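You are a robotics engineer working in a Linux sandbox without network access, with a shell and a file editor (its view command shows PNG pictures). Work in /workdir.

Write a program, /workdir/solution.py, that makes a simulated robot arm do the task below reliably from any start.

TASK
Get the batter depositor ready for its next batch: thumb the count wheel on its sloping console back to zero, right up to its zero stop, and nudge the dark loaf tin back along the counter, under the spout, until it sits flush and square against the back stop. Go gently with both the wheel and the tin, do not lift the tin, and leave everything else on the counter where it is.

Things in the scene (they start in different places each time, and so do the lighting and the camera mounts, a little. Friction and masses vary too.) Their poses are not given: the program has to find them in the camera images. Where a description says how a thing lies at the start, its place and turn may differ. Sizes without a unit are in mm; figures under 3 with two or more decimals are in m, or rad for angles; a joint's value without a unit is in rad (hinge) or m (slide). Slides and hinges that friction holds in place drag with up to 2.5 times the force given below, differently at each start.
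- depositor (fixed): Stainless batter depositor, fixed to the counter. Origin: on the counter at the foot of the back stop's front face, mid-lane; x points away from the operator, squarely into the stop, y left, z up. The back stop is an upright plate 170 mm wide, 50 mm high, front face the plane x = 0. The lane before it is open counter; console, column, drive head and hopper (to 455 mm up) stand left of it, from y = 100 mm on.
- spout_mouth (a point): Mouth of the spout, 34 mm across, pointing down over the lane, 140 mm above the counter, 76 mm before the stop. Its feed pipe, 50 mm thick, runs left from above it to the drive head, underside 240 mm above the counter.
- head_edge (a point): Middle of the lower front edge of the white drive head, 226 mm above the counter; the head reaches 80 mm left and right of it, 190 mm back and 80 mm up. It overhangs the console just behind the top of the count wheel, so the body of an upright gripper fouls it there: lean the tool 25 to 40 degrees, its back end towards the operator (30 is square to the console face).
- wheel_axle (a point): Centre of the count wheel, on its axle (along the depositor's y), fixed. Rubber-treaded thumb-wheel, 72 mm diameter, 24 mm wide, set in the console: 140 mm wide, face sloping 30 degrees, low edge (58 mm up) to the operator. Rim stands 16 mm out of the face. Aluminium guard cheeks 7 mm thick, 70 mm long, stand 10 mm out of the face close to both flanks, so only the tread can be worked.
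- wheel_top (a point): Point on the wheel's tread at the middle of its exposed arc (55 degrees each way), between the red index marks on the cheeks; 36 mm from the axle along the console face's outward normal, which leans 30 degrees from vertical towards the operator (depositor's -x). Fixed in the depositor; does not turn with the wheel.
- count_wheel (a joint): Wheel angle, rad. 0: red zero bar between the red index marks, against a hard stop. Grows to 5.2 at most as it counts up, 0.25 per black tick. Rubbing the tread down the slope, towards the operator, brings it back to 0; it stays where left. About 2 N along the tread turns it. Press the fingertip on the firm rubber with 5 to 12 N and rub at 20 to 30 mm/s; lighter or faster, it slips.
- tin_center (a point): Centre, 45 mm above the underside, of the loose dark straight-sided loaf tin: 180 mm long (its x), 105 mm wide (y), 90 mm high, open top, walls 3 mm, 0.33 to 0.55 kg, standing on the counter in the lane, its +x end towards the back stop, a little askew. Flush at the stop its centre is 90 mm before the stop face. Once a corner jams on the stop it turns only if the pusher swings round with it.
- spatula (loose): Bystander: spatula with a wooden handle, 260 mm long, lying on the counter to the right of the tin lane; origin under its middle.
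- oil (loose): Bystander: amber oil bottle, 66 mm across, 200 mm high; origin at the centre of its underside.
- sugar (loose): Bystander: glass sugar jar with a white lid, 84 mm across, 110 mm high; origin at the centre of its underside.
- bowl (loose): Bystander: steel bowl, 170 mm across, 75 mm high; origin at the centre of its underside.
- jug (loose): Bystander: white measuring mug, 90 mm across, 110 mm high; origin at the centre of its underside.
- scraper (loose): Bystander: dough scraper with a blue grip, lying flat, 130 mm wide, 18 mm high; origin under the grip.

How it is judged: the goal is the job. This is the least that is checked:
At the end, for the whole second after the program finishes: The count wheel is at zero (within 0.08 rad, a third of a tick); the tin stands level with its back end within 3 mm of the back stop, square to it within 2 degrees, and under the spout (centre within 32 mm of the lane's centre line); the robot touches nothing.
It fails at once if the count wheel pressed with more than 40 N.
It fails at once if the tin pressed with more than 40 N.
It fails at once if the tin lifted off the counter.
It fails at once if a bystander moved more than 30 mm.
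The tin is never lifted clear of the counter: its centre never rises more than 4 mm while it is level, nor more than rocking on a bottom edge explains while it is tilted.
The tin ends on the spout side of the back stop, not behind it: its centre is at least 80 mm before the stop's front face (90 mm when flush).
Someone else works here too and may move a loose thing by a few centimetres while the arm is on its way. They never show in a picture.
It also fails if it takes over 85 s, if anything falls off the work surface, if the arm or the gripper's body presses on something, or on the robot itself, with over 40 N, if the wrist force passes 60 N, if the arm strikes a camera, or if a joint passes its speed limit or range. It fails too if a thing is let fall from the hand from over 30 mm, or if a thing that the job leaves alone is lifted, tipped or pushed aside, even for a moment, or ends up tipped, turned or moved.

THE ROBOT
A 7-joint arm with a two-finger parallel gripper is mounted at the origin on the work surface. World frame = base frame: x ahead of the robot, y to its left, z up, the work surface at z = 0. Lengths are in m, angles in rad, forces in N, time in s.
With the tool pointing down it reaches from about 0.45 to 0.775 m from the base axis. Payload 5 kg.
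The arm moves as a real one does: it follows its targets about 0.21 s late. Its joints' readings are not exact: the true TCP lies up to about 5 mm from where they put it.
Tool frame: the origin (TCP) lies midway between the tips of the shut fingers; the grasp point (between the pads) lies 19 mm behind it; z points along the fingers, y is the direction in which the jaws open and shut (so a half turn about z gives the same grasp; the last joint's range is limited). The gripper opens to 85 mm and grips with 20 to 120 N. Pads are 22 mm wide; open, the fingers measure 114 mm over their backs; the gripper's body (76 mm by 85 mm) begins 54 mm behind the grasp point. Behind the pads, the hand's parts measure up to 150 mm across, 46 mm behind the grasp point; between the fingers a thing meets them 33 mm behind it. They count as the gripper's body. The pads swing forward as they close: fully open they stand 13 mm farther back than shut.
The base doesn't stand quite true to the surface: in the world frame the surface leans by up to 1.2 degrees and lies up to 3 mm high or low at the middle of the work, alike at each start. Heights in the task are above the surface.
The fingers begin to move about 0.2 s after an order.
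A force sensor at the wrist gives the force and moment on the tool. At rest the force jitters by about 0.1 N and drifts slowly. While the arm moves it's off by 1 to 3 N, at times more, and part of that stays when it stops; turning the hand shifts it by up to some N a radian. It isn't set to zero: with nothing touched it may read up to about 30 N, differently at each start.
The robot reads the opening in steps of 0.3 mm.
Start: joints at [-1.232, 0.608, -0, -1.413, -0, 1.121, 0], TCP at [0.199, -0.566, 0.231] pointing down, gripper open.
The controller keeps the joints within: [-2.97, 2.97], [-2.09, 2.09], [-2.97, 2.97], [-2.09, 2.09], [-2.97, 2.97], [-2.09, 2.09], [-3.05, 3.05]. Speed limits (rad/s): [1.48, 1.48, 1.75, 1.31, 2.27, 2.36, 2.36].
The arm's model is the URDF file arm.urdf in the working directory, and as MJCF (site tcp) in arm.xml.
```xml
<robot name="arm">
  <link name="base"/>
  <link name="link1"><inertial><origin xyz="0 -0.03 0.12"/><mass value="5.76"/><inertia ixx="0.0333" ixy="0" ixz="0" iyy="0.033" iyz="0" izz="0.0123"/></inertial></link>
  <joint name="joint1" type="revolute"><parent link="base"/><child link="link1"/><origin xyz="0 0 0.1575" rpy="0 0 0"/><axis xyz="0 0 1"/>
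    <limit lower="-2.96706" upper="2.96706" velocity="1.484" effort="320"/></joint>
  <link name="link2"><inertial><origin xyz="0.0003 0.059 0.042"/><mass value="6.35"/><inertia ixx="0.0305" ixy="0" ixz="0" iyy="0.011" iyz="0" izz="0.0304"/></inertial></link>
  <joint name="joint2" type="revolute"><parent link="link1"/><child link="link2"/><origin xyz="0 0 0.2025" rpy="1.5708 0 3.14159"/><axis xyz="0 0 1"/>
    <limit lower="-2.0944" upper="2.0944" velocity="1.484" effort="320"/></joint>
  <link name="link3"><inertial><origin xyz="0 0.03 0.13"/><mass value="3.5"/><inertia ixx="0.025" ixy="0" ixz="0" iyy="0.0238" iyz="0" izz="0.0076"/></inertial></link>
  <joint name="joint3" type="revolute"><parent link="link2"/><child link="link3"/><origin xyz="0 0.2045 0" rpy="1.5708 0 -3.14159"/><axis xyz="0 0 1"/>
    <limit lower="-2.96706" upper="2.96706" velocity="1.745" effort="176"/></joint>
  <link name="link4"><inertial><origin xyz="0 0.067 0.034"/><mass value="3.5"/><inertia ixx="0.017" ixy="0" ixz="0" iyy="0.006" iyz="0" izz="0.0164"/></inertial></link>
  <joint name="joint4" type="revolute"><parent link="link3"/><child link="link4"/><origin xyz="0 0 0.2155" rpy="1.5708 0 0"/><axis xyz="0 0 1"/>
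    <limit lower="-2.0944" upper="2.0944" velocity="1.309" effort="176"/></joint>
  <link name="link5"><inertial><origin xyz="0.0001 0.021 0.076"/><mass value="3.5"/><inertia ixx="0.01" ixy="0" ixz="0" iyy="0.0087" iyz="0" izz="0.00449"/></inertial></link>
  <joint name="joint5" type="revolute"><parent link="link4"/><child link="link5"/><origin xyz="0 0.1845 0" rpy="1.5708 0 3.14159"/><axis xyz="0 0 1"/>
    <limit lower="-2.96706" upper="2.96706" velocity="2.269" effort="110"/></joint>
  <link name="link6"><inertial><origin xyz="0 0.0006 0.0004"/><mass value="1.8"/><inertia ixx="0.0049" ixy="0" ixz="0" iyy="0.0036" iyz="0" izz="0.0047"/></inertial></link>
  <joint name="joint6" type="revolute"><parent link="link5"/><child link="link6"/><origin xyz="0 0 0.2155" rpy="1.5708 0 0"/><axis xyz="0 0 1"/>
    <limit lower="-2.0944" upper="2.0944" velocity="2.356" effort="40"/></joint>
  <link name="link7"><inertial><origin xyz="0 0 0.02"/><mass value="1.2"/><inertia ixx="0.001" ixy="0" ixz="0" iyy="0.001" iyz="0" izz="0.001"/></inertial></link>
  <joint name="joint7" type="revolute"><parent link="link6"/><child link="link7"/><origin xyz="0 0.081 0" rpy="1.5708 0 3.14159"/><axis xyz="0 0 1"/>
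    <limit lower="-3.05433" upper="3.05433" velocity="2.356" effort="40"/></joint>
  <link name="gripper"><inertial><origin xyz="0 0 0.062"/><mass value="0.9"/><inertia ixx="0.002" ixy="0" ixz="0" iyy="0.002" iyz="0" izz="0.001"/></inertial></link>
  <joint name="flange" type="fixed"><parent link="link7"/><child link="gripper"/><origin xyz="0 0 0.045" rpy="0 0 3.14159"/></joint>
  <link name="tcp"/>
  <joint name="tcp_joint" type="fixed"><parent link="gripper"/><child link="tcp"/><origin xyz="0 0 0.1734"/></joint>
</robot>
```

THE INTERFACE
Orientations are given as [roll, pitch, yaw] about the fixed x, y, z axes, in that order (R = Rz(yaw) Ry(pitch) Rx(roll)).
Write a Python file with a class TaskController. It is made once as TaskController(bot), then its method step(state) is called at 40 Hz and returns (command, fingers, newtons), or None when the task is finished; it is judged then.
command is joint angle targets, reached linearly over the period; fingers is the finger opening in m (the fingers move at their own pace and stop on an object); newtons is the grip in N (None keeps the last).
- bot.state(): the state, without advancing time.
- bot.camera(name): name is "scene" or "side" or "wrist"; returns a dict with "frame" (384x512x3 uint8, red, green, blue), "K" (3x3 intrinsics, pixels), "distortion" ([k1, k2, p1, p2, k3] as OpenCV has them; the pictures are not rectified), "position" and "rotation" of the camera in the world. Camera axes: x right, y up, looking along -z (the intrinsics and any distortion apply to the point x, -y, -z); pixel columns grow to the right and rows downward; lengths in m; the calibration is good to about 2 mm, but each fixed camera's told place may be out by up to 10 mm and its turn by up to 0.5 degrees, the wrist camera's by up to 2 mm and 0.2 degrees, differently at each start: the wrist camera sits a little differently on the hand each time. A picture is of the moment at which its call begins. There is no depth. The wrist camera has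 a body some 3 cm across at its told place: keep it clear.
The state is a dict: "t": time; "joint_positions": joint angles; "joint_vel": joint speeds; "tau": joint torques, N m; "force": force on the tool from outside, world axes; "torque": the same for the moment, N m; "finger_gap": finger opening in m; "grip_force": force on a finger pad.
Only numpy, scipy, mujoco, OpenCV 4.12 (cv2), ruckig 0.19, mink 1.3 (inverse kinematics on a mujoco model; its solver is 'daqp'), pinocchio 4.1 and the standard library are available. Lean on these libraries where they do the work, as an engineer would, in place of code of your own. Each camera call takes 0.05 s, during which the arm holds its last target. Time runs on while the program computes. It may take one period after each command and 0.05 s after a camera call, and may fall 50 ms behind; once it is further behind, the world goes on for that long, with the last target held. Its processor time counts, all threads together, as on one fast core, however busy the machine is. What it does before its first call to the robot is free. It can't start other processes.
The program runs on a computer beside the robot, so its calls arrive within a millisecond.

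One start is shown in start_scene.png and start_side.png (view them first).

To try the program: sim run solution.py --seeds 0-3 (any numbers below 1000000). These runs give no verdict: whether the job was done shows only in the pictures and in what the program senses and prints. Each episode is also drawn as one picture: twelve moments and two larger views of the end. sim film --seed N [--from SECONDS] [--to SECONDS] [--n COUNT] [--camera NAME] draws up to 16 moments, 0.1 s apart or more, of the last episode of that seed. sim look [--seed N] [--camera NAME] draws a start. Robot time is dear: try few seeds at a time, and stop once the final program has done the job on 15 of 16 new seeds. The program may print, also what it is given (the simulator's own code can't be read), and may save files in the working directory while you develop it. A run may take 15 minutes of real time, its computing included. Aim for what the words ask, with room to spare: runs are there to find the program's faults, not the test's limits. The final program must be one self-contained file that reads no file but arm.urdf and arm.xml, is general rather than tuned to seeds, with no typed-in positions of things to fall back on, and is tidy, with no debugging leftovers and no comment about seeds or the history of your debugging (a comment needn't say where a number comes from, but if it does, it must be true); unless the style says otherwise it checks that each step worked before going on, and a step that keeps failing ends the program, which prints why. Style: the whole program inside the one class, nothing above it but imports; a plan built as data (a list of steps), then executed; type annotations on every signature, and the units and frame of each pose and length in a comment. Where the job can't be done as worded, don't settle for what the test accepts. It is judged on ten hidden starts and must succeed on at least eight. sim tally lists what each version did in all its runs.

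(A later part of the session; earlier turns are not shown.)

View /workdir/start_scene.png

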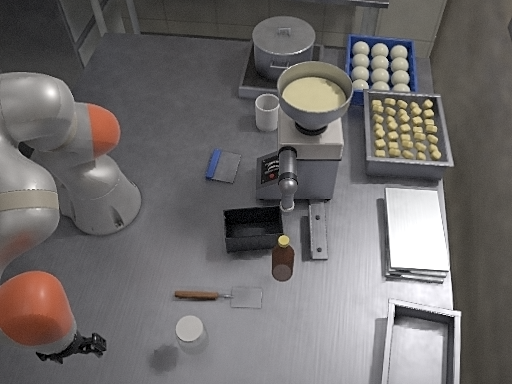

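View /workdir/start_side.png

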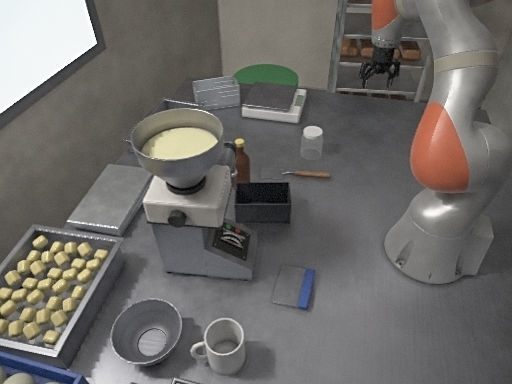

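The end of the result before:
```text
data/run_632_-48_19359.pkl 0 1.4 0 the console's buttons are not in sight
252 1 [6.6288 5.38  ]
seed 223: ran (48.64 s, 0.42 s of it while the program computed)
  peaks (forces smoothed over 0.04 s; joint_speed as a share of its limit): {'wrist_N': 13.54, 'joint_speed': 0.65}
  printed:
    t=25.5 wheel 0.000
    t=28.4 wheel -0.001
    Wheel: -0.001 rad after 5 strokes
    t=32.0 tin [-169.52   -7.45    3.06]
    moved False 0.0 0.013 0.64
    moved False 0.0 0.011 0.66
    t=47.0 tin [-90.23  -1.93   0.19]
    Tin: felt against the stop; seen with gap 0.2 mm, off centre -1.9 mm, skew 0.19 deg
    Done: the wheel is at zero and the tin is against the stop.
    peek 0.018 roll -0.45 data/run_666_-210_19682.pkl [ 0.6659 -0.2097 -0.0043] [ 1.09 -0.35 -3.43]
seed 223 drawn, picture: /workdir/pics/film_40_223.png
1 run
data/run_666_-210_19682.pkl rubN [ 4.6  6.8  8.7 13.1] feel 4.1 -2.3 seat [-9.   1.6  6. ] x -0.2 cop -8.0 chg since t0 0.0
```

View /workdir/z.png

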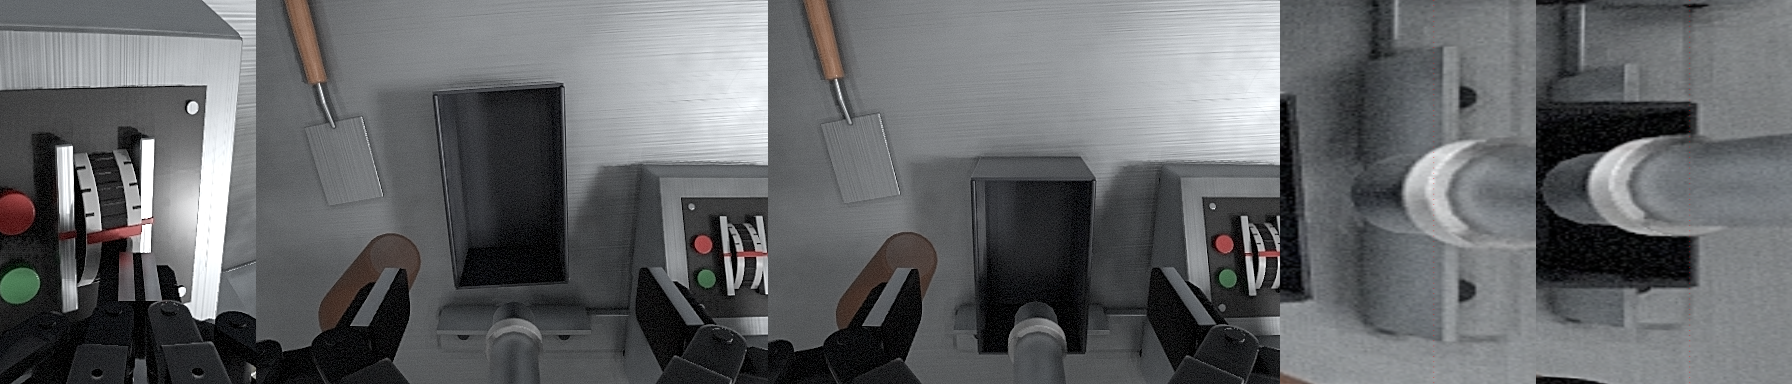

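```bash
cd /workdir; awk 'length>120{print FNR": "length}' solution.py; sed -n '88,425p' solution.py
```

```bash
cd /workdir; sim run solution.py --seeds 400-407 | grep -v -e drawn -e printed
```

```text
    SEAT_FORCE = 7.0  # N
    STOP_DOUBT = 0.018  # m, depositor x: how far past its seen place the stop is felt for
    GAP_TOLERANCE = 0.010  # m, depositor x: the camera only cross-checks, touch decides that the tin is flush
    LANE_TOLERANCE = 0.029  # m, depositor y
    SQUARE_TOLERANCE = np.radians(1.2)

    def __init__(self, bot: Any) -> None:
        self.bot = bot
        self.model = mujoco.MjModel.from_xml_path("arm.xml")
        self.solver = mink.Configuration(self.model)
        self.reader = mink.Configuration(self.model)
        self.tcp_task = mink.FrameTask("tcp", "site", 1.0, 0.5, lm_damping=1e-3)
        self.elbow_task = mink.PostureTask(self.model, 0.003 * np.array([1, 1, 1, 0, 0.5, 0, 1]))
        self.limits = [mink.ConfigurationLimit(self.model, min_distance_from_limits=0.015)]
        self.face = self.pose(self.FACE_ORIGIN, pitch=-self.SLOPE)  # in the depositor frame

        self.state = bot.state()
        self.joints = np.array(self.state["joint_positions"])  # last joint targets
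        self.posture = self.joints  # joint angles that the inverse kinematics keeps near
        self.opening = self.OPEN
        self.force_zero = np.array(self.state["force"])  # world
        self.depositor = np.eye(4)  # in the world frame, once found
        self.console_views: list[TaskController.Picture] = []
        self.roll = 0.0  # rad about the tool's x, while rubbing
        self.peek = self.PEEK_ALONG  # m along; less where the drive head is in the way
        self.rub_give = self.RUB_GIVE  # m/N
        self.rub_heights = np.zeros(len(self.RUB_PLACES))  # heights that press with RUB_FORCE
        self.tin = np.zeros(3)  # x, y, yaw in the depositor frame, once found
        self.tin_snapshot = np.zeros(0)  # how the scene camera saw it then

        # Name, action, number of attempts. An action raises Failure unless its check passes.
        self.plan = [
            ("raise the hand", self.raise_hand, 1),
            ("find the depositor", self.find_depositor, 3),
            ("measure the console", self.measure_console, 2),
            ("feel for the wheel's tread", self.feel_tread, 2),
            ("zero the count wheel", self.zero_wheel, 1),
            ("find the tin", self.find_tin, 2),
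            ("seat the tin", self.seat_tin, 3),
        ]
        self.program = self.execute()

    def step(self, state: dict[str, Any]) -> Command | None:
        self.state = state
        return next(self.program, None)

    def execute(self) -> Motion:
        for name, action, attempts in self.plan:
            for attempt in range(attempts):
                try:
                    yield from action(attempt)
                    break
                except self.Failure as failure:
                    print(f"{name}, attempt {attempt + 1}: {failure}")
            else:
                print(f"Stopped: could not {name}.")
                return
        print("Done: the wheel is at zero and the tin is against the stop.")

    # ------------------------------------------------------------------ steps

    def raise_hand(self, attempt: int) -> Motion:
        """Choose the elbow's side by where the work lies, and rise above everything on the counter."""
        rightwards = self.darkest_place(self.picture("scene"))[1] < self.ELBOW_SWITCH
        self.posture = self.ELBOW_LEFT if rightwards else self.ELBOW_RIGHT
        yield from self.travel(self.lookout(-0.9))

    def find_depositor(self, attempt: int) -> Motion:
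        """Survey the counter from high up, panning on each new attempt."""
        yield from self.travel(self.lookout((0.17, 0.42, -0.08)[attempt]))
        picture = yield from self.photograph()
        self.depositor = self.fit_console([picture], self.depositor_from_buttons(picture))

    def measure_console(self, attempt: int) -> Motion:
        """Fit the depositor's pose to a side view and a close view of the console."""
        centre = self.FACE_ORIGIN - [0.01 * attempt, 0.0, 0.0]  # m, depositor
        views = (([-0.06, -0.11, 0.17], 0.25, 0.1), ([-0.052, 0.0, 0.095], 0.33, 0.0))  # TCP offset, lean, yaw
        self.console_views = []
        for offset, lean, yaw in views:
            yield from self.hover(centre + offset, lean, yaw)
            self.console_views.append((yield from self.photograph()))
        self.depositor = self.fit_console(self.console_views, self.depositor)

    def feel_tread(self, attempt: int) -> Motion:
        """Lower the shut fingertips onto the wheel to learn its height and how much the contact gives."""
        self.choose_stance()
        self.opening = 0.0
        yield from self.travel(self.rub_pose(*self.RUB_CLEAR))
        height = 0.005 + 0.005 * attempt  # m off the seen tread
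        yield from self.shift(self.RUB_CLEAR, (0.0, height), 0.9)
        yield from self.wait(self.SETTLE)
        self.tare()
        while self.tread_force() < self.FEEL_FORCE and height > -0.006:
            height -= self.FEEL_SPEED * self.PERIOD
            yield self.track(self.rub_pose(0.0, height))
        yield from self.wait(0.5)
        pressed = self.tread_force()
        yield from self.shift((0.0, height), (0.0, height + self.RUB_HOVER), 0.25)
        if pressed < self.FEEL_FORCE + 1.0:
            raise self.Failure("no tread under the fingertips")
        give = self.FEEL_SPEED * self.LAG / (pressed - self.FEEL_FORCE)  # m/N, from the arm's run-on
        self.rub_give = self.RUB_GIVE + np.clip(give - self.RUB_GIVE.min(), 0.0, 1e-4)  # a rolled tip is softer
        self.rub_heights = height + pressed * self.rub_give.min() - self.RUB_FORCE * self.rub_give

    def zero_wheel(self, attempt: int) -> Motion:
        """Rub the tread down the slope until the red bar stands between the index marks."""
        along, hover = 0.0, self.rub_heights.max() + self.RUB_HOVER
        angle = None
        for stroke in range(self.MAX_STROKES + 1):
            yield from self.shift((along, hover), (self.peek, hover), 0.4)
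            before, angle = angle, self.read_wheel((yield from self.photograph()))
            at_zero = self.is_zeroed(before, angle)
            if at_zero or stroke == self.MAX_STROKES:
                break
            along = yield from self.rub(hover)
        yield from self.shift((self.peek, hover), self.RUB_CLEAR, 0.7)
        if not at_zero:
            raise self.Failure("the red bar does not come to the index marks")
        print(f"Wheel: {angle:.3f} rad after {stroke} strokes")

    def find_tin(self, attempt: int) -> Motion:
        """Back out from under the drive head and look down on the lane."""
        self.opening = self.OPEN
        yield from self.hover(self.FACE_ORIGIN + [-0.09, -0.04, 0.14], lean=0.15)  # m, depositor
        yield from self.look_at_tin(refit=True)

    def seat_tin(self, attempt: int) -> Motion:
        """Push the tin home with both fingers on its near end, then check it from above."""
        watch = True
        if attempt > 0:
            before = self.tin
            yield from self.look_at_tin()
            watch = np.linalg.norm((self.tin - before)[:2]) > 0.005  # else a shadow may have raised the alarm
        yield from self.reach_behind_tin(watch)
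        felt_stop = yield from self.push_tin()
        yield from self.look_at_tin()
        x, y, yaw = self.tin
        gap = -x - self.TIN_HALF[0]
        report = f"gap {gap * 1e3:.1f} mm, off centre {y * 1e3:.1f} mm, skew {np.degrees(yaw):.2f} deg"
        if not felt_stop:
            raise self.Failure(f"the tin did not meet the stop: {report}")
        if abs(gap) > self.GAP_TOLERANCE or abs(yaw) > self.SQUARE_TOLERANCE or abs(y) > self.LANE_TOLERANCE:
            raise self.Failure(f"the tin is not home: {report}")
        print(f"Tin: felt against the stop; seen with {report}")

    # ------------------------------------------------------------------ wheel

    def rub_pose(self, along: float, height: float) -> np.ndarray:
        """World pose of the tool with its tip `along` up-slope of the axle and `height` off the tread."""
        overhang = max(abs(along) - self.TIP_FLAT, 0.0)
        radius = np.sqrt(self.WHEEL_RADIUS**2 - overhang**2) + height
        axle = self.apply(self.face, self.AXLE)  # depositor
        tip = self.tool_pose(axle, self.RUB_LEAN) @ self.pose(np.array([-along, 0.0, -radius]))
        edge = np.array([0.0, np.sign(self.roll) * self.TIP_SIDE, 0.0])  # tool: a rolled tip stands on this edge
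        return self.within_reach(tip @ self.pose(np.zeros(3), roll=self.roll) @ self.pose(-edge), axle)

    def shift(self, start: tuple[float, float], end: tuple[float, float], duration: float) -> Motion:
        """Glide the fingertips between two places over the wheel, each given as along and height."""
        yield from self.glide(lambda u: self.rub_pose(*np.add(start, u * np.subtract(end, start))), duration)

    def choose_stance(self) -> None:
        """Set the roll and the farthest place up the slope that keep the gripper's body off the drive head.

        Near the base the elbow cannot fold enough for the full lean; rolling the hand sideways wins some back.
        """
        for least in (0.012, 0.004):  # m along: a full stroke if possible
            for self.roll in self.RUB_ROLLS:
                for self.peek in np.arange(self.PEEK_ALONG, least - 0.001, -0.002):
                    if self.clears_head(self.peek):
                        return
        raise self.Failure("the hand cannot lean far enough to clear the drive head")

    def clears_head(self, along: float) -> bool:
        try:
            tool = self.rub_pose(along, self.RUB_HOVER)
        except self.Failure:
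            return False
        to_head = self.apply(np.linalg.inv(tool) @ self.depositor, self.HEAD_EDGE)  # m, tool
        return -to_head[0] > self.BODY_HALF + 0.003

    def tread_force(self) -> float:
        """How hard the fingertips press along the tool."""
        return -self.force() @ self.tcp()[:3, 2]

    def rub(self, hover: float) -> Motion:
        """One stroke down the slope, from and back to height `hover`; returns where along it ended.

        The arm lags too much to regulate the pressure within a stroke, so each stroke's
        force errors correct the heights of the next.
        """
        places, heights = self.RUB_PLACES, self.rub_heights
        axle = self.apply(self.depositor @ self.face, self.AXLE)  # world
        stroke = np.arange(min(places[0], self.peek), places[-1], -self.RUB_SPEED * self.PERIOD)

        def landing(u: float) -> np.ndarray:
            along = np.interp(u, [0.0, 2 / 3], [self.peek, stroke[0]])
            return self.rub_pose(along, hover + u * (np.interp(-stroke[0], -places, heights) - hover))

        self.tare()
        yield from self.glide(landing, 0.35)
        yield from self.wait(0.3)
        felt = []
        for along in np.append(stroke, [places[-1]] * 6):
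            height = np.interp(-along, -places, heights)
            yield self.track(self.rub_pose(along, height))
            felt.append((self.apply(np.linalg.inv(self.tcp()), axle)[0], self.tread_force()))
            if felt[-1][1] > self.RUB_FORCE_LIMIT:
                break
        felt_along, force = np.array(felt[7:] or felt[-1:]).T  # the first samples precede the arm's motion
        weights = np.exp(-abs(places[:, None] - felt_along) / 0.002)
        excess = weights @ force / weights.sum(axis=1) - self.RUB_FORCE
        self.rub_heights = heights + 0.7 * excess * self.rub_give
        yield from self.shift((along, height), (along, hover), 0.2)
        return along

    def is_zeroed(self, before: float | None, angle: float | None) -> bool:
        """Whether the wheel is on its stop, by its readings before and after the last stroke."""
        if angle is None:
            return False
        if before is not None and abs(angle - before) < 0.01:  # it turns no further
            return abs(angle) < 3 * self.ZERO_TOLERANCE
        square_view = self.peek > 0.014 and self.roll == 0.0
        return square_view and abs(angle) < self.ZERO_TOLERANCE

    def read_wheel(self, picture: Picture) -> float | None:
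        """Angle of the red bar from the index marks, or None if the bar is not in sight."""
        face = self.depositor @ self.face
        sides = np.array([-1.0, 1.0])[:, None] * (1.0 + np.linspace(-0.15, 0.15, 5))
        along = np.linspace(-0.008, 0.008, 81)  # m, face x
        cheeks = np.stack(np.broadcast_arrays(
            along[:, None], sides.ravel() * self.CHEEK_MID, self.CHEEK_TOP), axis=-1)
        index = self.red_peak(self.sample(picture, self.apply(face, cheeks)), along)
        if index is None:  # marks lost in glare: trust the console's measured pose
            index = 0.0
        angles = np.linspace(-0.6, 0.3, 181)
        tread = np.stack(np.broadcast_arrays(
            self.WHEEL_RADIUS * np.sin(angles)[:, None] + index, sides.ravel() * self.SCALE_MID,
            self.WHEEL_RADIUS * np.cos(angles)[:, None]), axis=-1) + self.AXLE
        return self.red_peak(self.sample(picture, self.apply(face, tread)), angles)

    @staticmethod
    def red_peak(strip: np.ndarray, places: np.ndarray) -> float | None:
        """Middle of the red band across an RGB strip whose rows lie at `places`."""
        red, green, blue = strip.mean(axis=1).T
        redness = (red - (green + blue) / 2) / (red + 20.0)
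        redness -= np.median(redness)
        if redness.max() < 0.15:
            return None
        return np.average(places, weights=np.maximum(redness - redness.max() / 2, 0.0))

    # ------------------------------------------------------------------ tin

    def look_at_tin(self, refit: bool = False) -> Motion:
        """Measure the tin from above; with `refit`, this picture also refines the depositor's pose."""
        self.opening = self.OPEN
        yield from self.hover(np.array([-0.19, np.clip(self.tin[1], -0.03, 0.03), 0.275]))  # m, depositor
        picture = yield from self.photograph()
        if refit:
            self.console_views.append(picture)
            self.depositor = self.fit_console(self.console_views, self.depositor)
        scene = self.picture("scene")
        self.tin = self.locate_tin(picture)
        self.tin_snapshot = self.snapshot(scene)

    def snapshot(self, scene: Picture) -> np.ndarray:
        """Log brightness about the tin's far half, which the hand does not hide from the scene camera."""
        xs, ys = np.arange(-0.02, 0.13, 0.003), np.arange(-0.09, 0.09, 0.003)  # m, tin
        grid = np.stack(np.broadcast_arrays(xs[:, None], ys, self.TIN_HEIGHT), axis=-1)
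        shade = cv2.blur(self.shade(scene, self.apply(self.depositor @ self.tin_pose(self.tin), grid)), (3, 3))
        return shade - np.median(shade)

    def tin_was_moved(self) -> bool:
        """Whether the scene camera now sees the tin's outline elsewhere."""
        change = self.snapshot(self.picture("scene")) - self.tin_snapshot
        return np.mean(abs(change - np.median(change)) > 0.7) > 0.02

    def push_pose(self, tin: np.ndarray, back: float = 0.0, up: float = 0.0) -> np.ndarray:
        """World pose of the tool, pads on the near end of a tin at `tin`, or `back` and `up` from there."""
        frame = self.tin_pose(tin)
        wall = -self.TIN_HALF[0] - back  # tin x
        tool = frame @ self.tool_pose(np.array([wall - self.PAD_HALF, 0.0, self.PUSH_TIP_HEIGHT + up]))
        return self.within_reach(tool, self.apply(frame, np.array([wall, 0.0, self.TIN_HEIGHT + up])))

    def stop_gap(self, tin: np.ndarray) -> float:
        """Distance from the tin's leading corner to the stop."""
        return -tin[0] - self.TIN_HALF[0] * np.cos(tin[2]) - self.TIN_HALF[1] * abs(np.sin(tin[2]))

    def steer(self, tin: np.ndarray, distance: float) -> np.ndarray:
        """The tin's pose `distance` further on: squared first, centred as far as friction allows."""
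        _, y, yaw = tin
        half = self.TIN_HALF[0]
        runway = max(self.stop_gap(tin) - 0.012, 0.008)  # m left in which to turn
        turn = np.clip(-yaw / runway * half, -0.55, 0.55)  # curvature times half the length
        slip = -(y + half * np.sin(yaw)) / max(runway, 0.03) - yaw  # sideways slip of the far end
        # The fingers' friction bounds the centre's slip; their spread bounds the far end's.
        slip = np.clip(np.clip(slip, turn - 0.35, turn + 0.35), -0.3, 0.3) - turn
        heading = np.array([np.cos(yaw) - slip * np.sin(yaw), np.sin(yaw) + slip * np.cos(yaw)])
        return tin + distance * np.append(heading, turn / half)

    def push_force(self) -> float:
        """How hard the fingers push towards the stop."""
        return -self.force() @ self.depositor[:3, 0]

    def reach_behind_tin(self, watch: bool) -> Motion:
        """Bring the fingers down behind the tin; with `watch`, only if it is still where it was measured."""
        tin = self.tin

        def lowered(share: float) -> np.ndarray:
            up = np.interp(share, [0.0, 0.25, 0.75, 1.0], [1.0, 0.5, 0.3, 0.0])  # slowest at the rim's height
            return self.push_pose(tin, self.PUSH_STANDOFF, up * self.PUSH_RISE)

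        self.opening = self.PUSH_OPENING
        yield from self.travel(lowered(0.0))
        yield from self.wait(self.SETTLE)
        if watch and self.tin_was_moved():
            raise self.Failure("the tin has been moved")
        self.tare()
        share = yield from self.glide(lowered, 3.4, force_limit=5.0)
        if share == 1.0:
            yield from self.wait(0.3)
            if not (watch and self.tin_was_moved()):
                return
        yield from self.glide(lambda u: lowered(share * (1 - np.sqrt(u))), 0.8)
        raise self.Failure("the tin has been moved" if share == 1.0 else "the fingers met something on the way down")

    def advance(self, tin: np.ndarray, back: float = 0.0) -> Motion:
        """Push a tin at pose `tin`, from `back` behind it, until the stop resists.

        Returns the pose the fingers have brought it to and whether the stop was felt.
        """
        tin = tin - back * np.array([np.cos(tin[2]), np.sin(tin[2]), 0.0])
        speed = 0.0
        while self.stop_gap(tin) > -self.STOP_DOUBT:
            if self.push_force() > self.SEAT_FORCE:
                return tin, True
            wanted = np.clip((self.stop_gap(tin) - 0.004) * 2.0, self.SEAT_SPEED, self.PUSH_SPEED)
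            speed = min(wanted, speed + 0.05 * self.PERIOD)
            distance = speed * self.PERIOD
```

```text
seed 400: ran (45.84 s, 0.37 s of it while the program computed)
  peaks (forces smoothed over 0.04 s; joint_speed as a share of its limit): {'wrist_N': 13.24, 'joint_speed': 0.65}
    Wheel: -0.000 rad after 4 strokes
    Tin: felt against the stop; seen with gap 0.9 mm, off centre 0.2 mm, skew 0.13 deg
    Done: the wheel is at zero and the tin is against the stop.
seed 401: ran (51.52 s, 0.39 s of it while the program computed)
  peaks (forces smoothed over 0.04 s; joint_speed as a share of its limit): {'wrist_N': 11.32, 'joint_speed': 0.65}
    Wheel: 0.000 rad after 5 strokes
    Tin: felt against the stop; seen with gap 1.1 mm, off centre -0.9 mm, skew 0.49 deg
    Done: the wheel is at zero and the tin is against the stop.
seed 402: ran (42.71 s, 0.38 s of it while the program computed)
  peaks (forces smoothed over 0.04 s; joint_speed as a share of its limit): {'wrist_N': 13.36, 'joint_speed': 0.65}
    Wheel: -0.000 rad after 3 strokes
    Tin: felt against the stop; seen with gap 0.7 mm, off centre -0.5 mm, skew -0.03 deg
    Done: the wheel is at zero and the tin is against the stop.
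seed 403: ran (55.45 s, 0.38 s of it while the program computed)
  peaks (forces smoothed over 0.04 s; joint_speed as a share of its limit): {'wrist_N': 11.6, 'joint_speed': 0.65}
    Wheel: 0.001 rad after 6 strokes
    Tin: felt against the stop; seen with gap -1.5 mm, off centre -0.9 mm, skew 0.28 deg
    Done: the wheel is at zero and the tin is against the stop.
seed 404: ran (58.48 s, 0.38 s of it while the program computed)
  peaks (forces smoothed over 0.04 s; joint_speed as a share of its limit): {'wrist_N': 11.77, 'joint_speed': 0.65}
    Wheel: 0.000 rad after 8 strokes
    Tin: felt against the stop; seen with gap 2.7 mm, off centre -1.7 mm, skew -0.06 deg
    Done: the wheel is at zero and the tin is against the stop.
seed 405: ran (51.45 s, 0.38 s of it while the program computed)
  peaks (forces smoothed over 0.04 s; joint_speed as a share of its limit): {'wrist_N': 11.93, 'joint_speed': 0.65}
    Wheel: -0.001 rad after 5 strokes
    Tin: felt against the stop; seen with gap -1.0 mm, off centre -1.1 mm, skew -0.05 deg
    Done: the wheel is at zero and the tin is against the stop.
seed 406: ran (51.3 s, 0.4 s of it while the program computed)
  peaks (forces smoothed over 0.04 s; joint_speed as a share of its limit): {'wrist_N': 11.27, 'joint_speed': 0.65}
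    Wheel: -0.001 rad after 6 strokes
    Tin: felt against the stop; seen with gap 3.5 mm, off centre 2.9 mm, skew 0.24 deg
    Done: the wheel is at zero and the tin is against the stop.
seed 407: ran (49.19 s, 0.34 s of it while the program computed)
  peaks (forces smoothed over 0.04 s; joint_speed as a share of its limit): {'wrist_N': 11.49, 'joint_speed': 0.65}
    Wheel: -0.001 rad after 4 strokes
    Tin: felt against the stop; seen with gap 1.3 mm, off centre -0.9 mm, skew 0.16 deg
    Done: the wheel is at zero and the tin is against the stop.
8 run
```

```bash
cd /workdir; sim run solution.py --seeds 408-415 | grep -v -e drawn -e printed; python -c "
import cv2,glob
I=[]
for n in range(400,416):
    i=cv2.imread(glob.glob(f'pics/film_*_{n}.png')[0])
    if i.shape[0]>=1125: a=cv2.hconcat([i[800:1125,180:600],cv2.resize(i[735:1060,680:1000],(260,325))]);cv2.putText(a,str(n),(3,16),0,.6,(0,255,255));I.append(a)
I+=[I[0]*0]*(-len(I)%3)
cv2.imwrite('z.png',cv2.vconcat([cv2.hconcat(I[k:k+3]) for k in range(0,len(I),3)]))"; sim tally solution.py | tail -20
```

View /workdir/z.png

```text
seed 408: ran (46.39 s, 0.37 s of it while the program computed)
  peaks (forces smoothed over 0.04 s; joint_speed as a share of its limit): {'wrist_N': 12.51, 'joint_speed': 0.65}
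    Wheel: 0.002 rad after 3 strokes
    Tin: felt against the stop; seen with gap 0.5 mm, off centre -1.9 mm, skew 0.22 deg
    Done: the wheel is at zero and the tin is against the stop.
seed 409: ran (49.63 s, 0.35 s of it while the program computed)
  peaks (forces smoothed over 0.04 s; joint_speed as a share of its limit): {'wrist_N': 12.16, 'joint_speed': 0.65}
    Wheel: -0.001 rad after 5 strokes
    Tin: felt against the stop; seen with gap 1.1 mm, off centre -0.9 mm, skew 0.12 deg
    Done: the wheel is at zero and the tin is against the stop.
seed 410: ran (50.84 s, 0.39 s of it while the program computed)
  peaks (forces smoothed over 0.04 s; joint_speed as a share of its limit): {'wrist_N': 12.57, 'joint_speed': 0.65}
    Wheel: -0.001 rad after 5 strokes
    Tin: felt against the stop; seen with gap 0.1 mm, off centre -1.0 mm, skew 0.03 deg
    Done: the wheel is at zero and the tin is against the stop.
seed 411: ran (51.22 s, 0.37 s of it while the program computed)
  peaks (forces smoothed over 0.04 s; joint_speed as a share of its limit): {'wrist_N': 14.15, 'joint_speed': 0.65}
    Wheel: 0.013 rad after 5 strokes
    Tin: felt against the stop; seen with gap -0.4 mm, off centre 1.5 mm, skew 0.08 deg
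    Done: the wheel is at zero and the tin is against the stop.
seed 412: ran (47.3 s, 0.4 s of it while the program computed)
  peaks (forces smoothed over 0.04 s; joint_speed as a share of its limit): {'wrist_N': 12.39, 'joint_speed': 0.65}
    Wheel: 0.001 rad after 4 strokes
    Tin: felt against the stop; seen with gap 1.8 mm, off centre 0.3 mm, skew -0.11 deg
    Done: the wheel is at zero and the tin is against the stop.
seed 413: ran (47.76 s, 0.38 s of it while the program computed)
  peaks (forces smoothed over 0.04 s; joint_speed as a share of its limit): {'wrist_N': 11.52, 'joint_speed': 0.65}
    Wheel: -0.000 rad after 5 strokes
    Tin: felt against the stop; seen with gap 0.5 mm, off centre 0.6 mm, skew 0.06 deg
    Done: the wheel is at zero and the tin is against the stop.
seed 414: ran (60.64 s, 0.72 s of it while the program computed)
  peaks (forces smoothed over 0.04 s; joint_speed as a share of its limit): {'wrist_N': 11.25, 'joint_speed': 0.65}
    Wheel: 0.002 rad after 4 strokes
    seat the tin, attempt 1: the tin is not home: gap -8.1 mm, off centre 1.8 mm, skew 1.77 deg
    Tin: felt against the stop; seen with gap -5.5 mm, off centre 0.8 mm, skew 0.80 deg
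    Done: the wheel is at zero and the tin is against the stop.
seed 415: ran (49.37 s, 0.57 s of it while the program computed)
  peaks (forces smoothed over 0.04 s; joint_speed as a share of its limit): {'wrist_N': 10.86, 'joint_speed': 0.65}
    find the depositor, attempt 1: the console's buttons are not in sight
    Wheel: 0.002 rad after 3 strokes
    seat the tin, attempt 1: the tin has been moved
    Tin: felt against the stop; seen with gap 0.4 mm, off centre -0.1 mm, skew -0.06 deg
    Done: the wheel is at zero and the tin is against the stop.
8 run
versions 1-8: 15 runs
version 9, dev/rec.py: 1 runs, on seeds 3; peak wrist force 11 N, highest fall 0 mm, largest shift of a thing to be left alone 0 mm
version 10, solution.py: 4 runs, on seeds 100-103; peak wrist force 13 N, highest fall 0 mm, largest shift of a thing to be left alone 0 mm
version 11, dev/logged.py: 1 runs, on seeds 102; peak wrist force 2 N, highest fall 0 mm, largest shift of a thing to be left alone 0 mm
version 12, dev/logged.py: 2 runs, on seeds 102,230; peak wrist force 13 N, highest fall 0 mm, largest shift of a thing to be left alone 0 mm
version 13, dev/logged.py: 2 runs, on seeds 200,230; peak wrist force 12 N, highest fall 0 mm, largest shift of a thing to be left alone 0 mm
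version 14, solution.py: 10 runs, on seeds 300-309; peak wrist force 16 N, highest fall 0 mm, largest shift of a thing to be left alone 0 mm
version 15, dev/logged.py: 1 runs, on seeds 309; peak wrist force 2 N, highest fall 0 mm, largest shift of a thing to be left alone 0 mm
version 16, dev/logged.py: 1 runs, on seeds 309; peak wrist force 12 N, highest fall 0 mm, largest shift of a thing to be left alone 0 mm
version 17, dev/roll.py: 1 runs, on seeds 223; peak wrist force 2 N, highest fall 0 mm, largest shift of a thing to be left alone 0 mm
version 18, dev/roll.py: 1 runs, on seeds 214; peak wrist force 11 N, highest fall 0 mm, largest shift of a thing to be left alone 0 mm
version 19, dev/roll.py: 1 runs, on seeds 223; peak wrist force 14 N, highest fall 0 mm, largest shift of a thing to be left alone 0 mm
version 20, solution.py as it stands: 16 runs, on seeds 400-415; peak wrist force 14 N, highest fall 0 mm, largest shift of a thing to be left alone 0 mm
```

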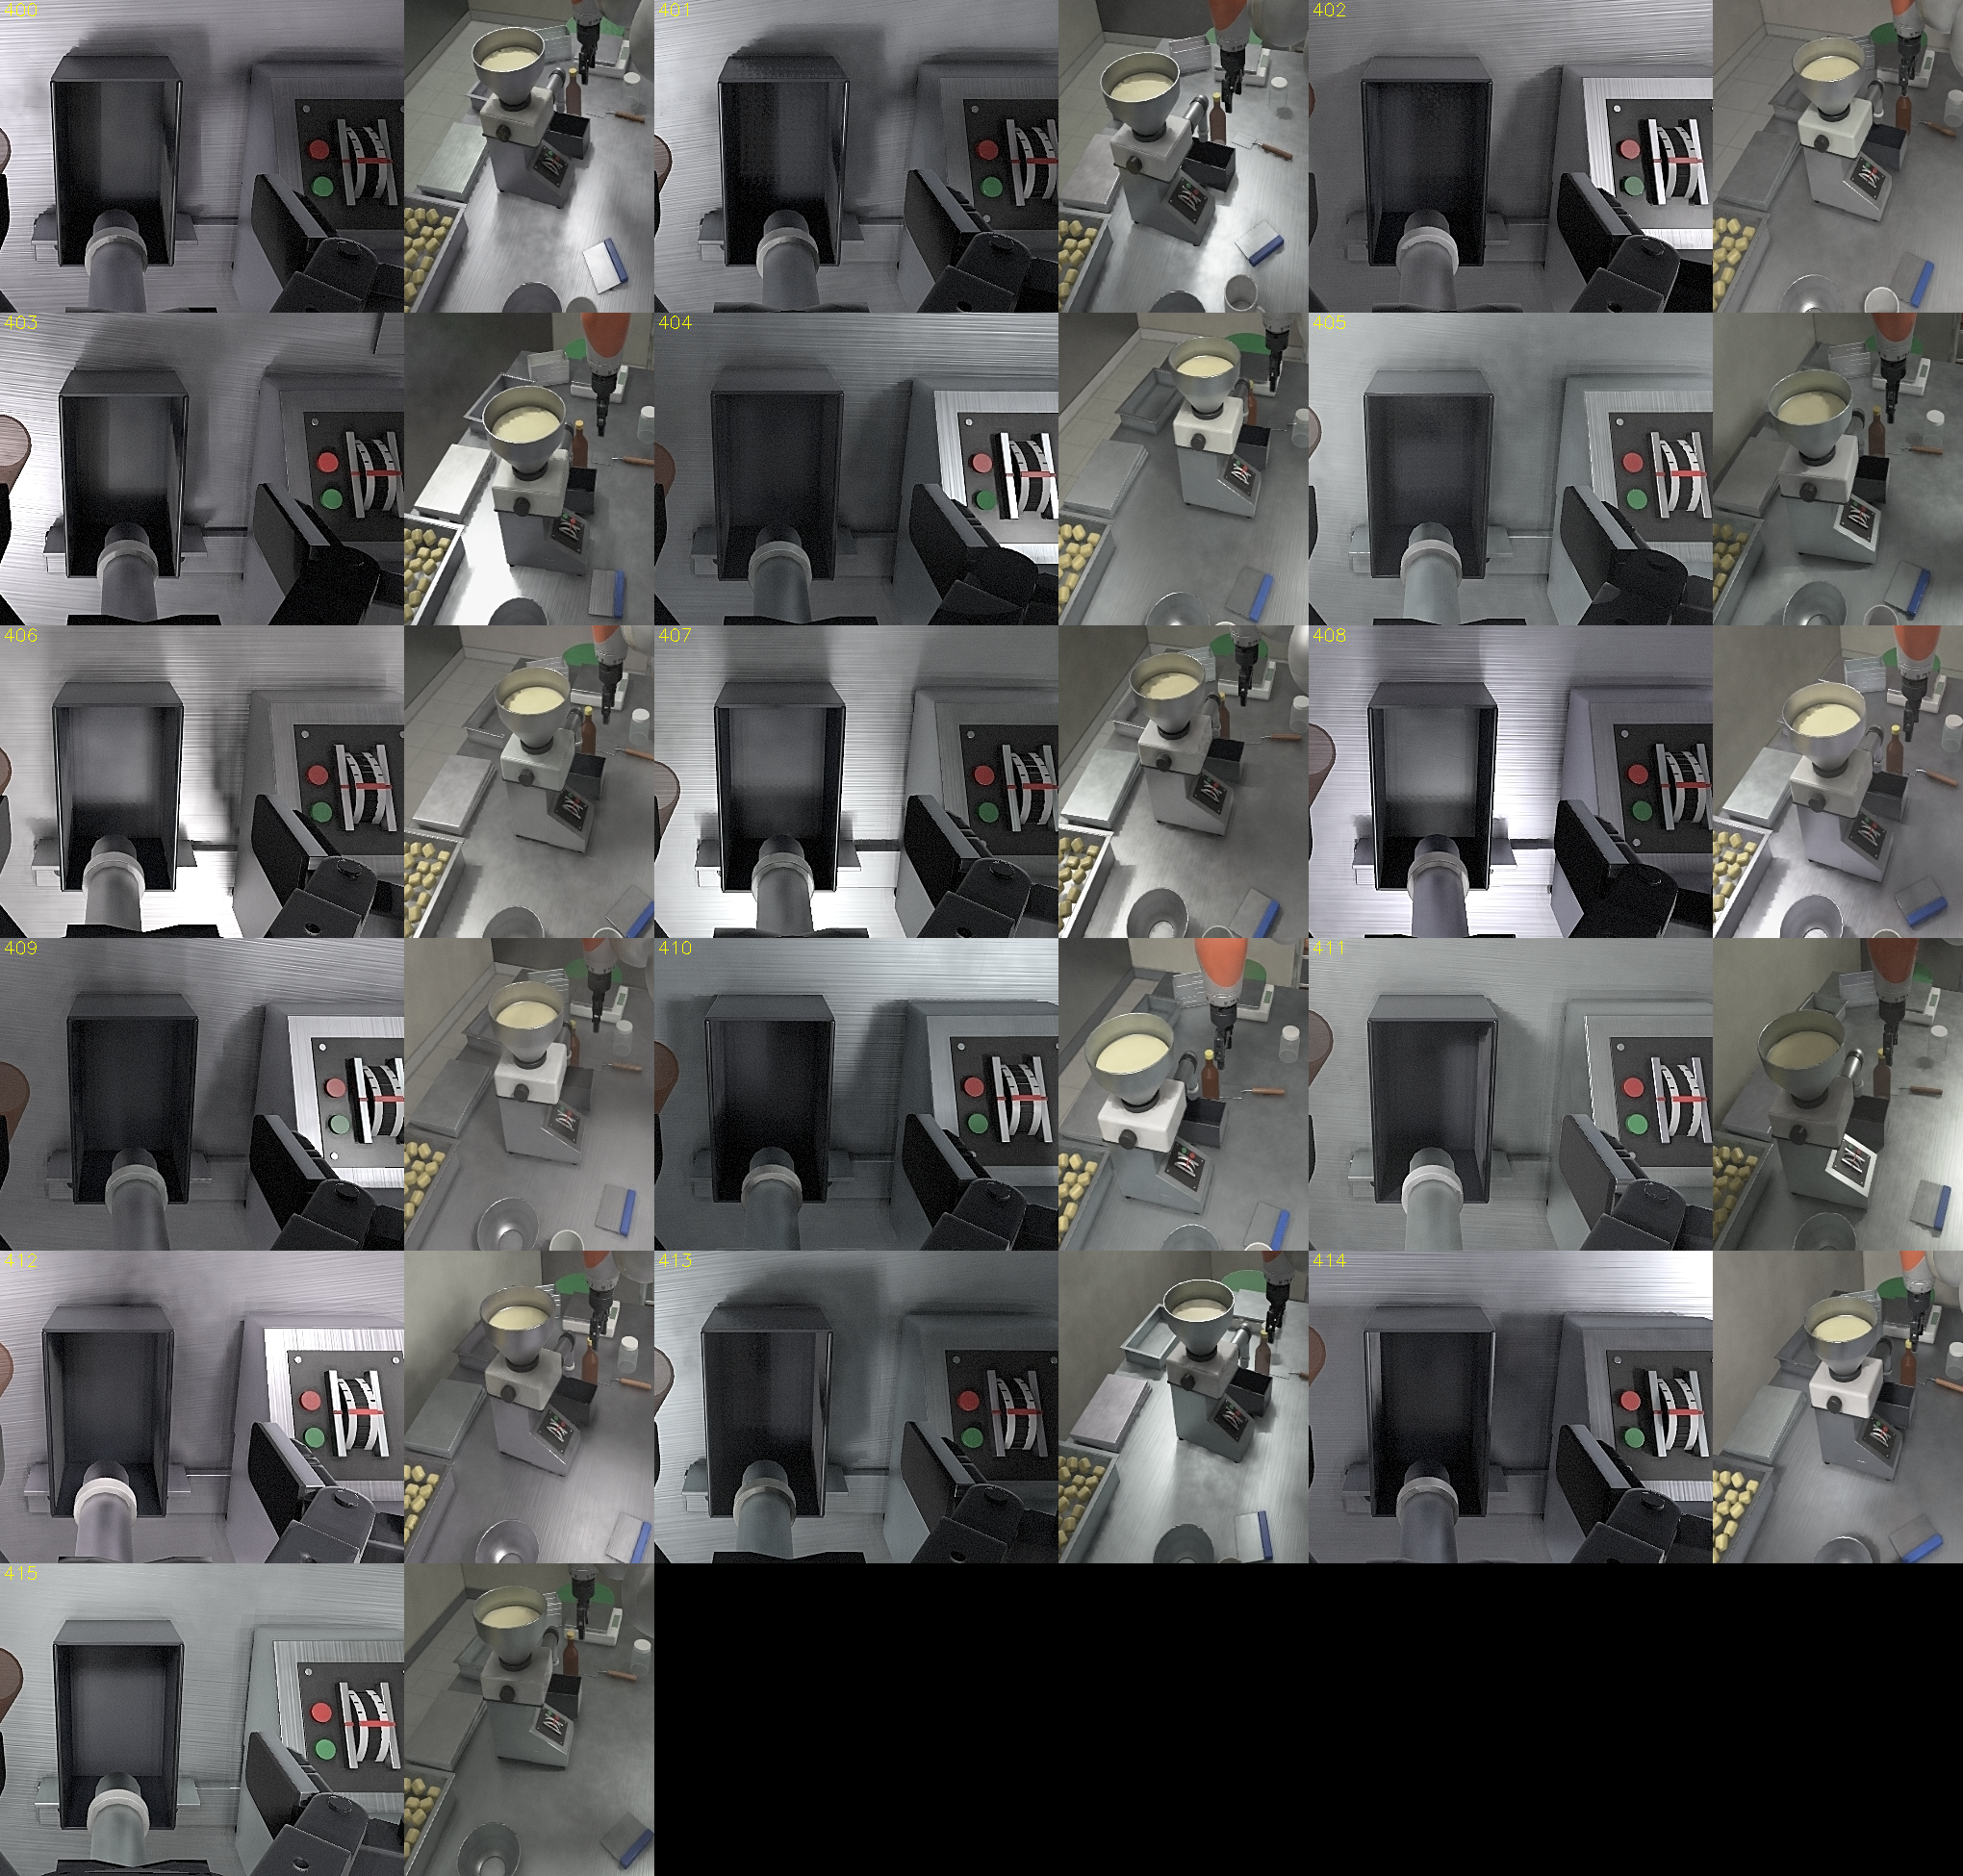

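```bash
cd /workdir; python -c "
import cv2,glob,numpy as np
I=[]
for n in (414,413):
    i=cv2.imread(glob.glob(f'pics/film_*_{n}.png')[0])[840:1100,200:420];i=cv2.resize((255*(i/255)**.5).astype('u1'),None,fx=4,fy=4,interpolation=cv2.INTER_CUBIC)
    i[::60,::5]=(0,0,255);I.append(i)
cv2.imwrite('z.png',cv2.hconcat(I))"; grep -n -i -e seed -e debug -e pickle solution.py; head -12 solution.py
```

View /workdir/z.png

```text
from typing import Any, Callable, Generator, Iterator

import cv2
import mink
import mujoco
import numpy as np
import ruckig
from scipy.optimize import brentq, least_squares
from scipy.spatial.transform import Rotation


class TaskController:
```

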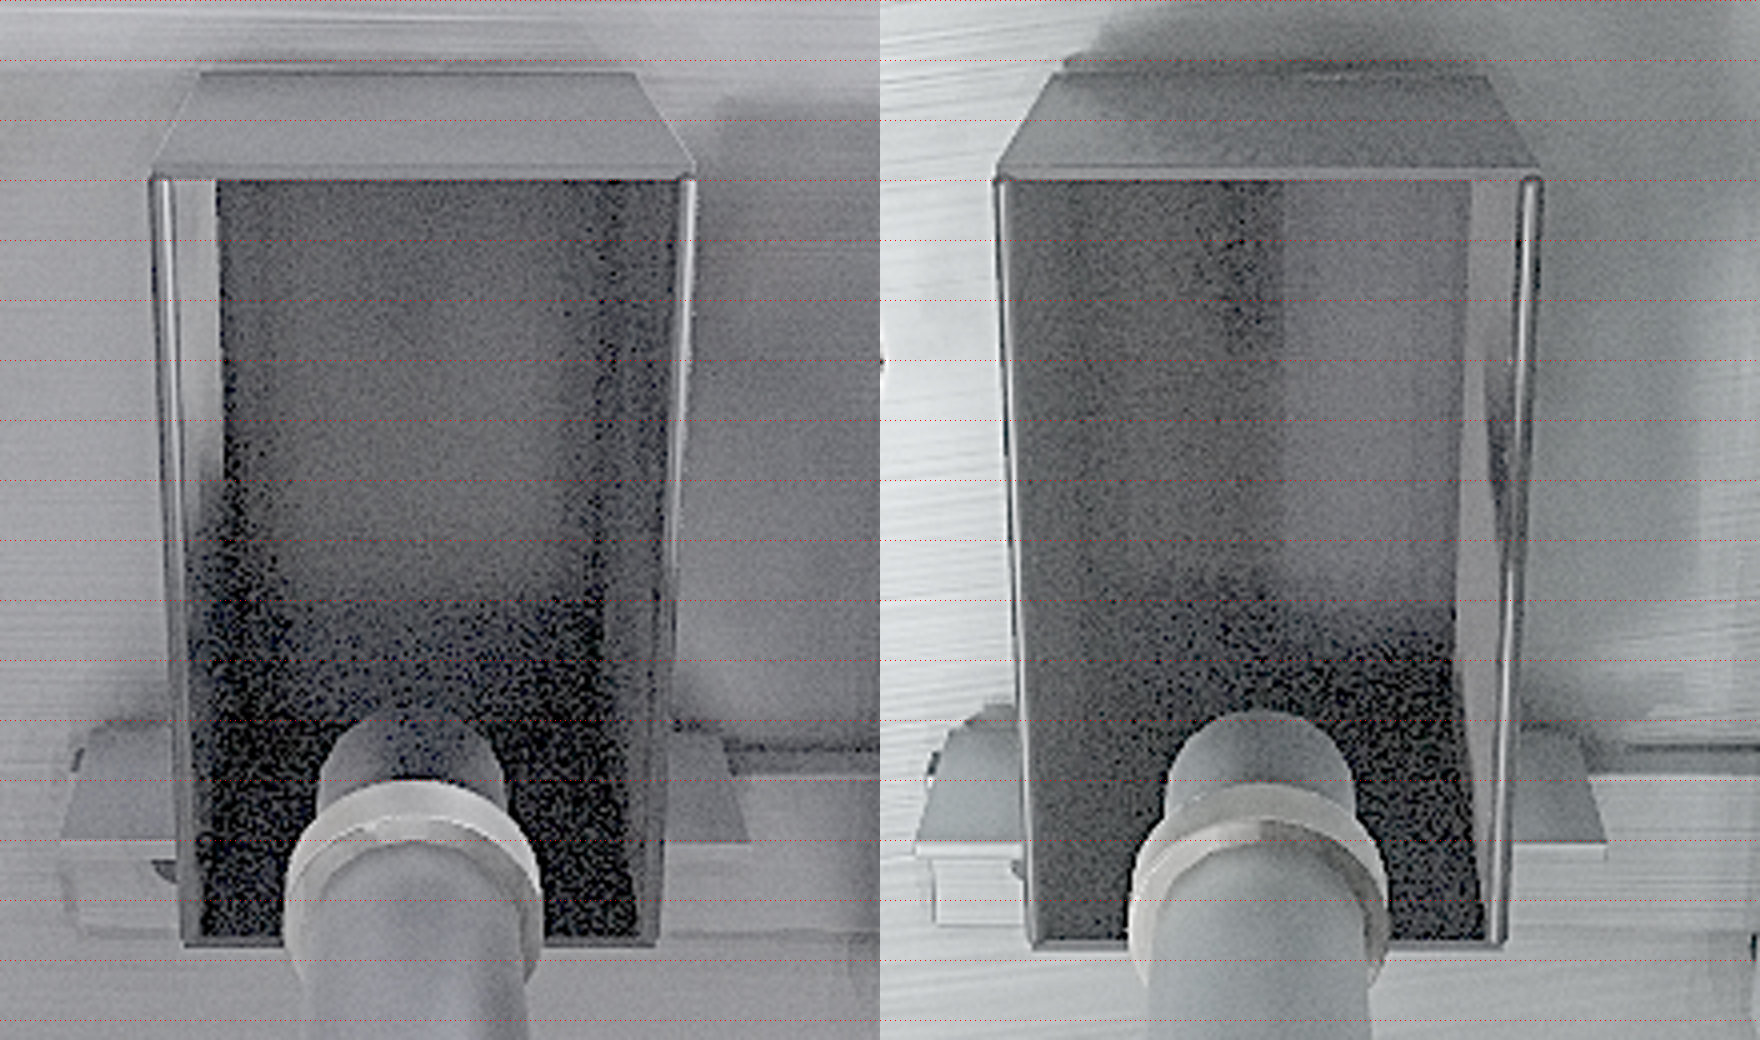

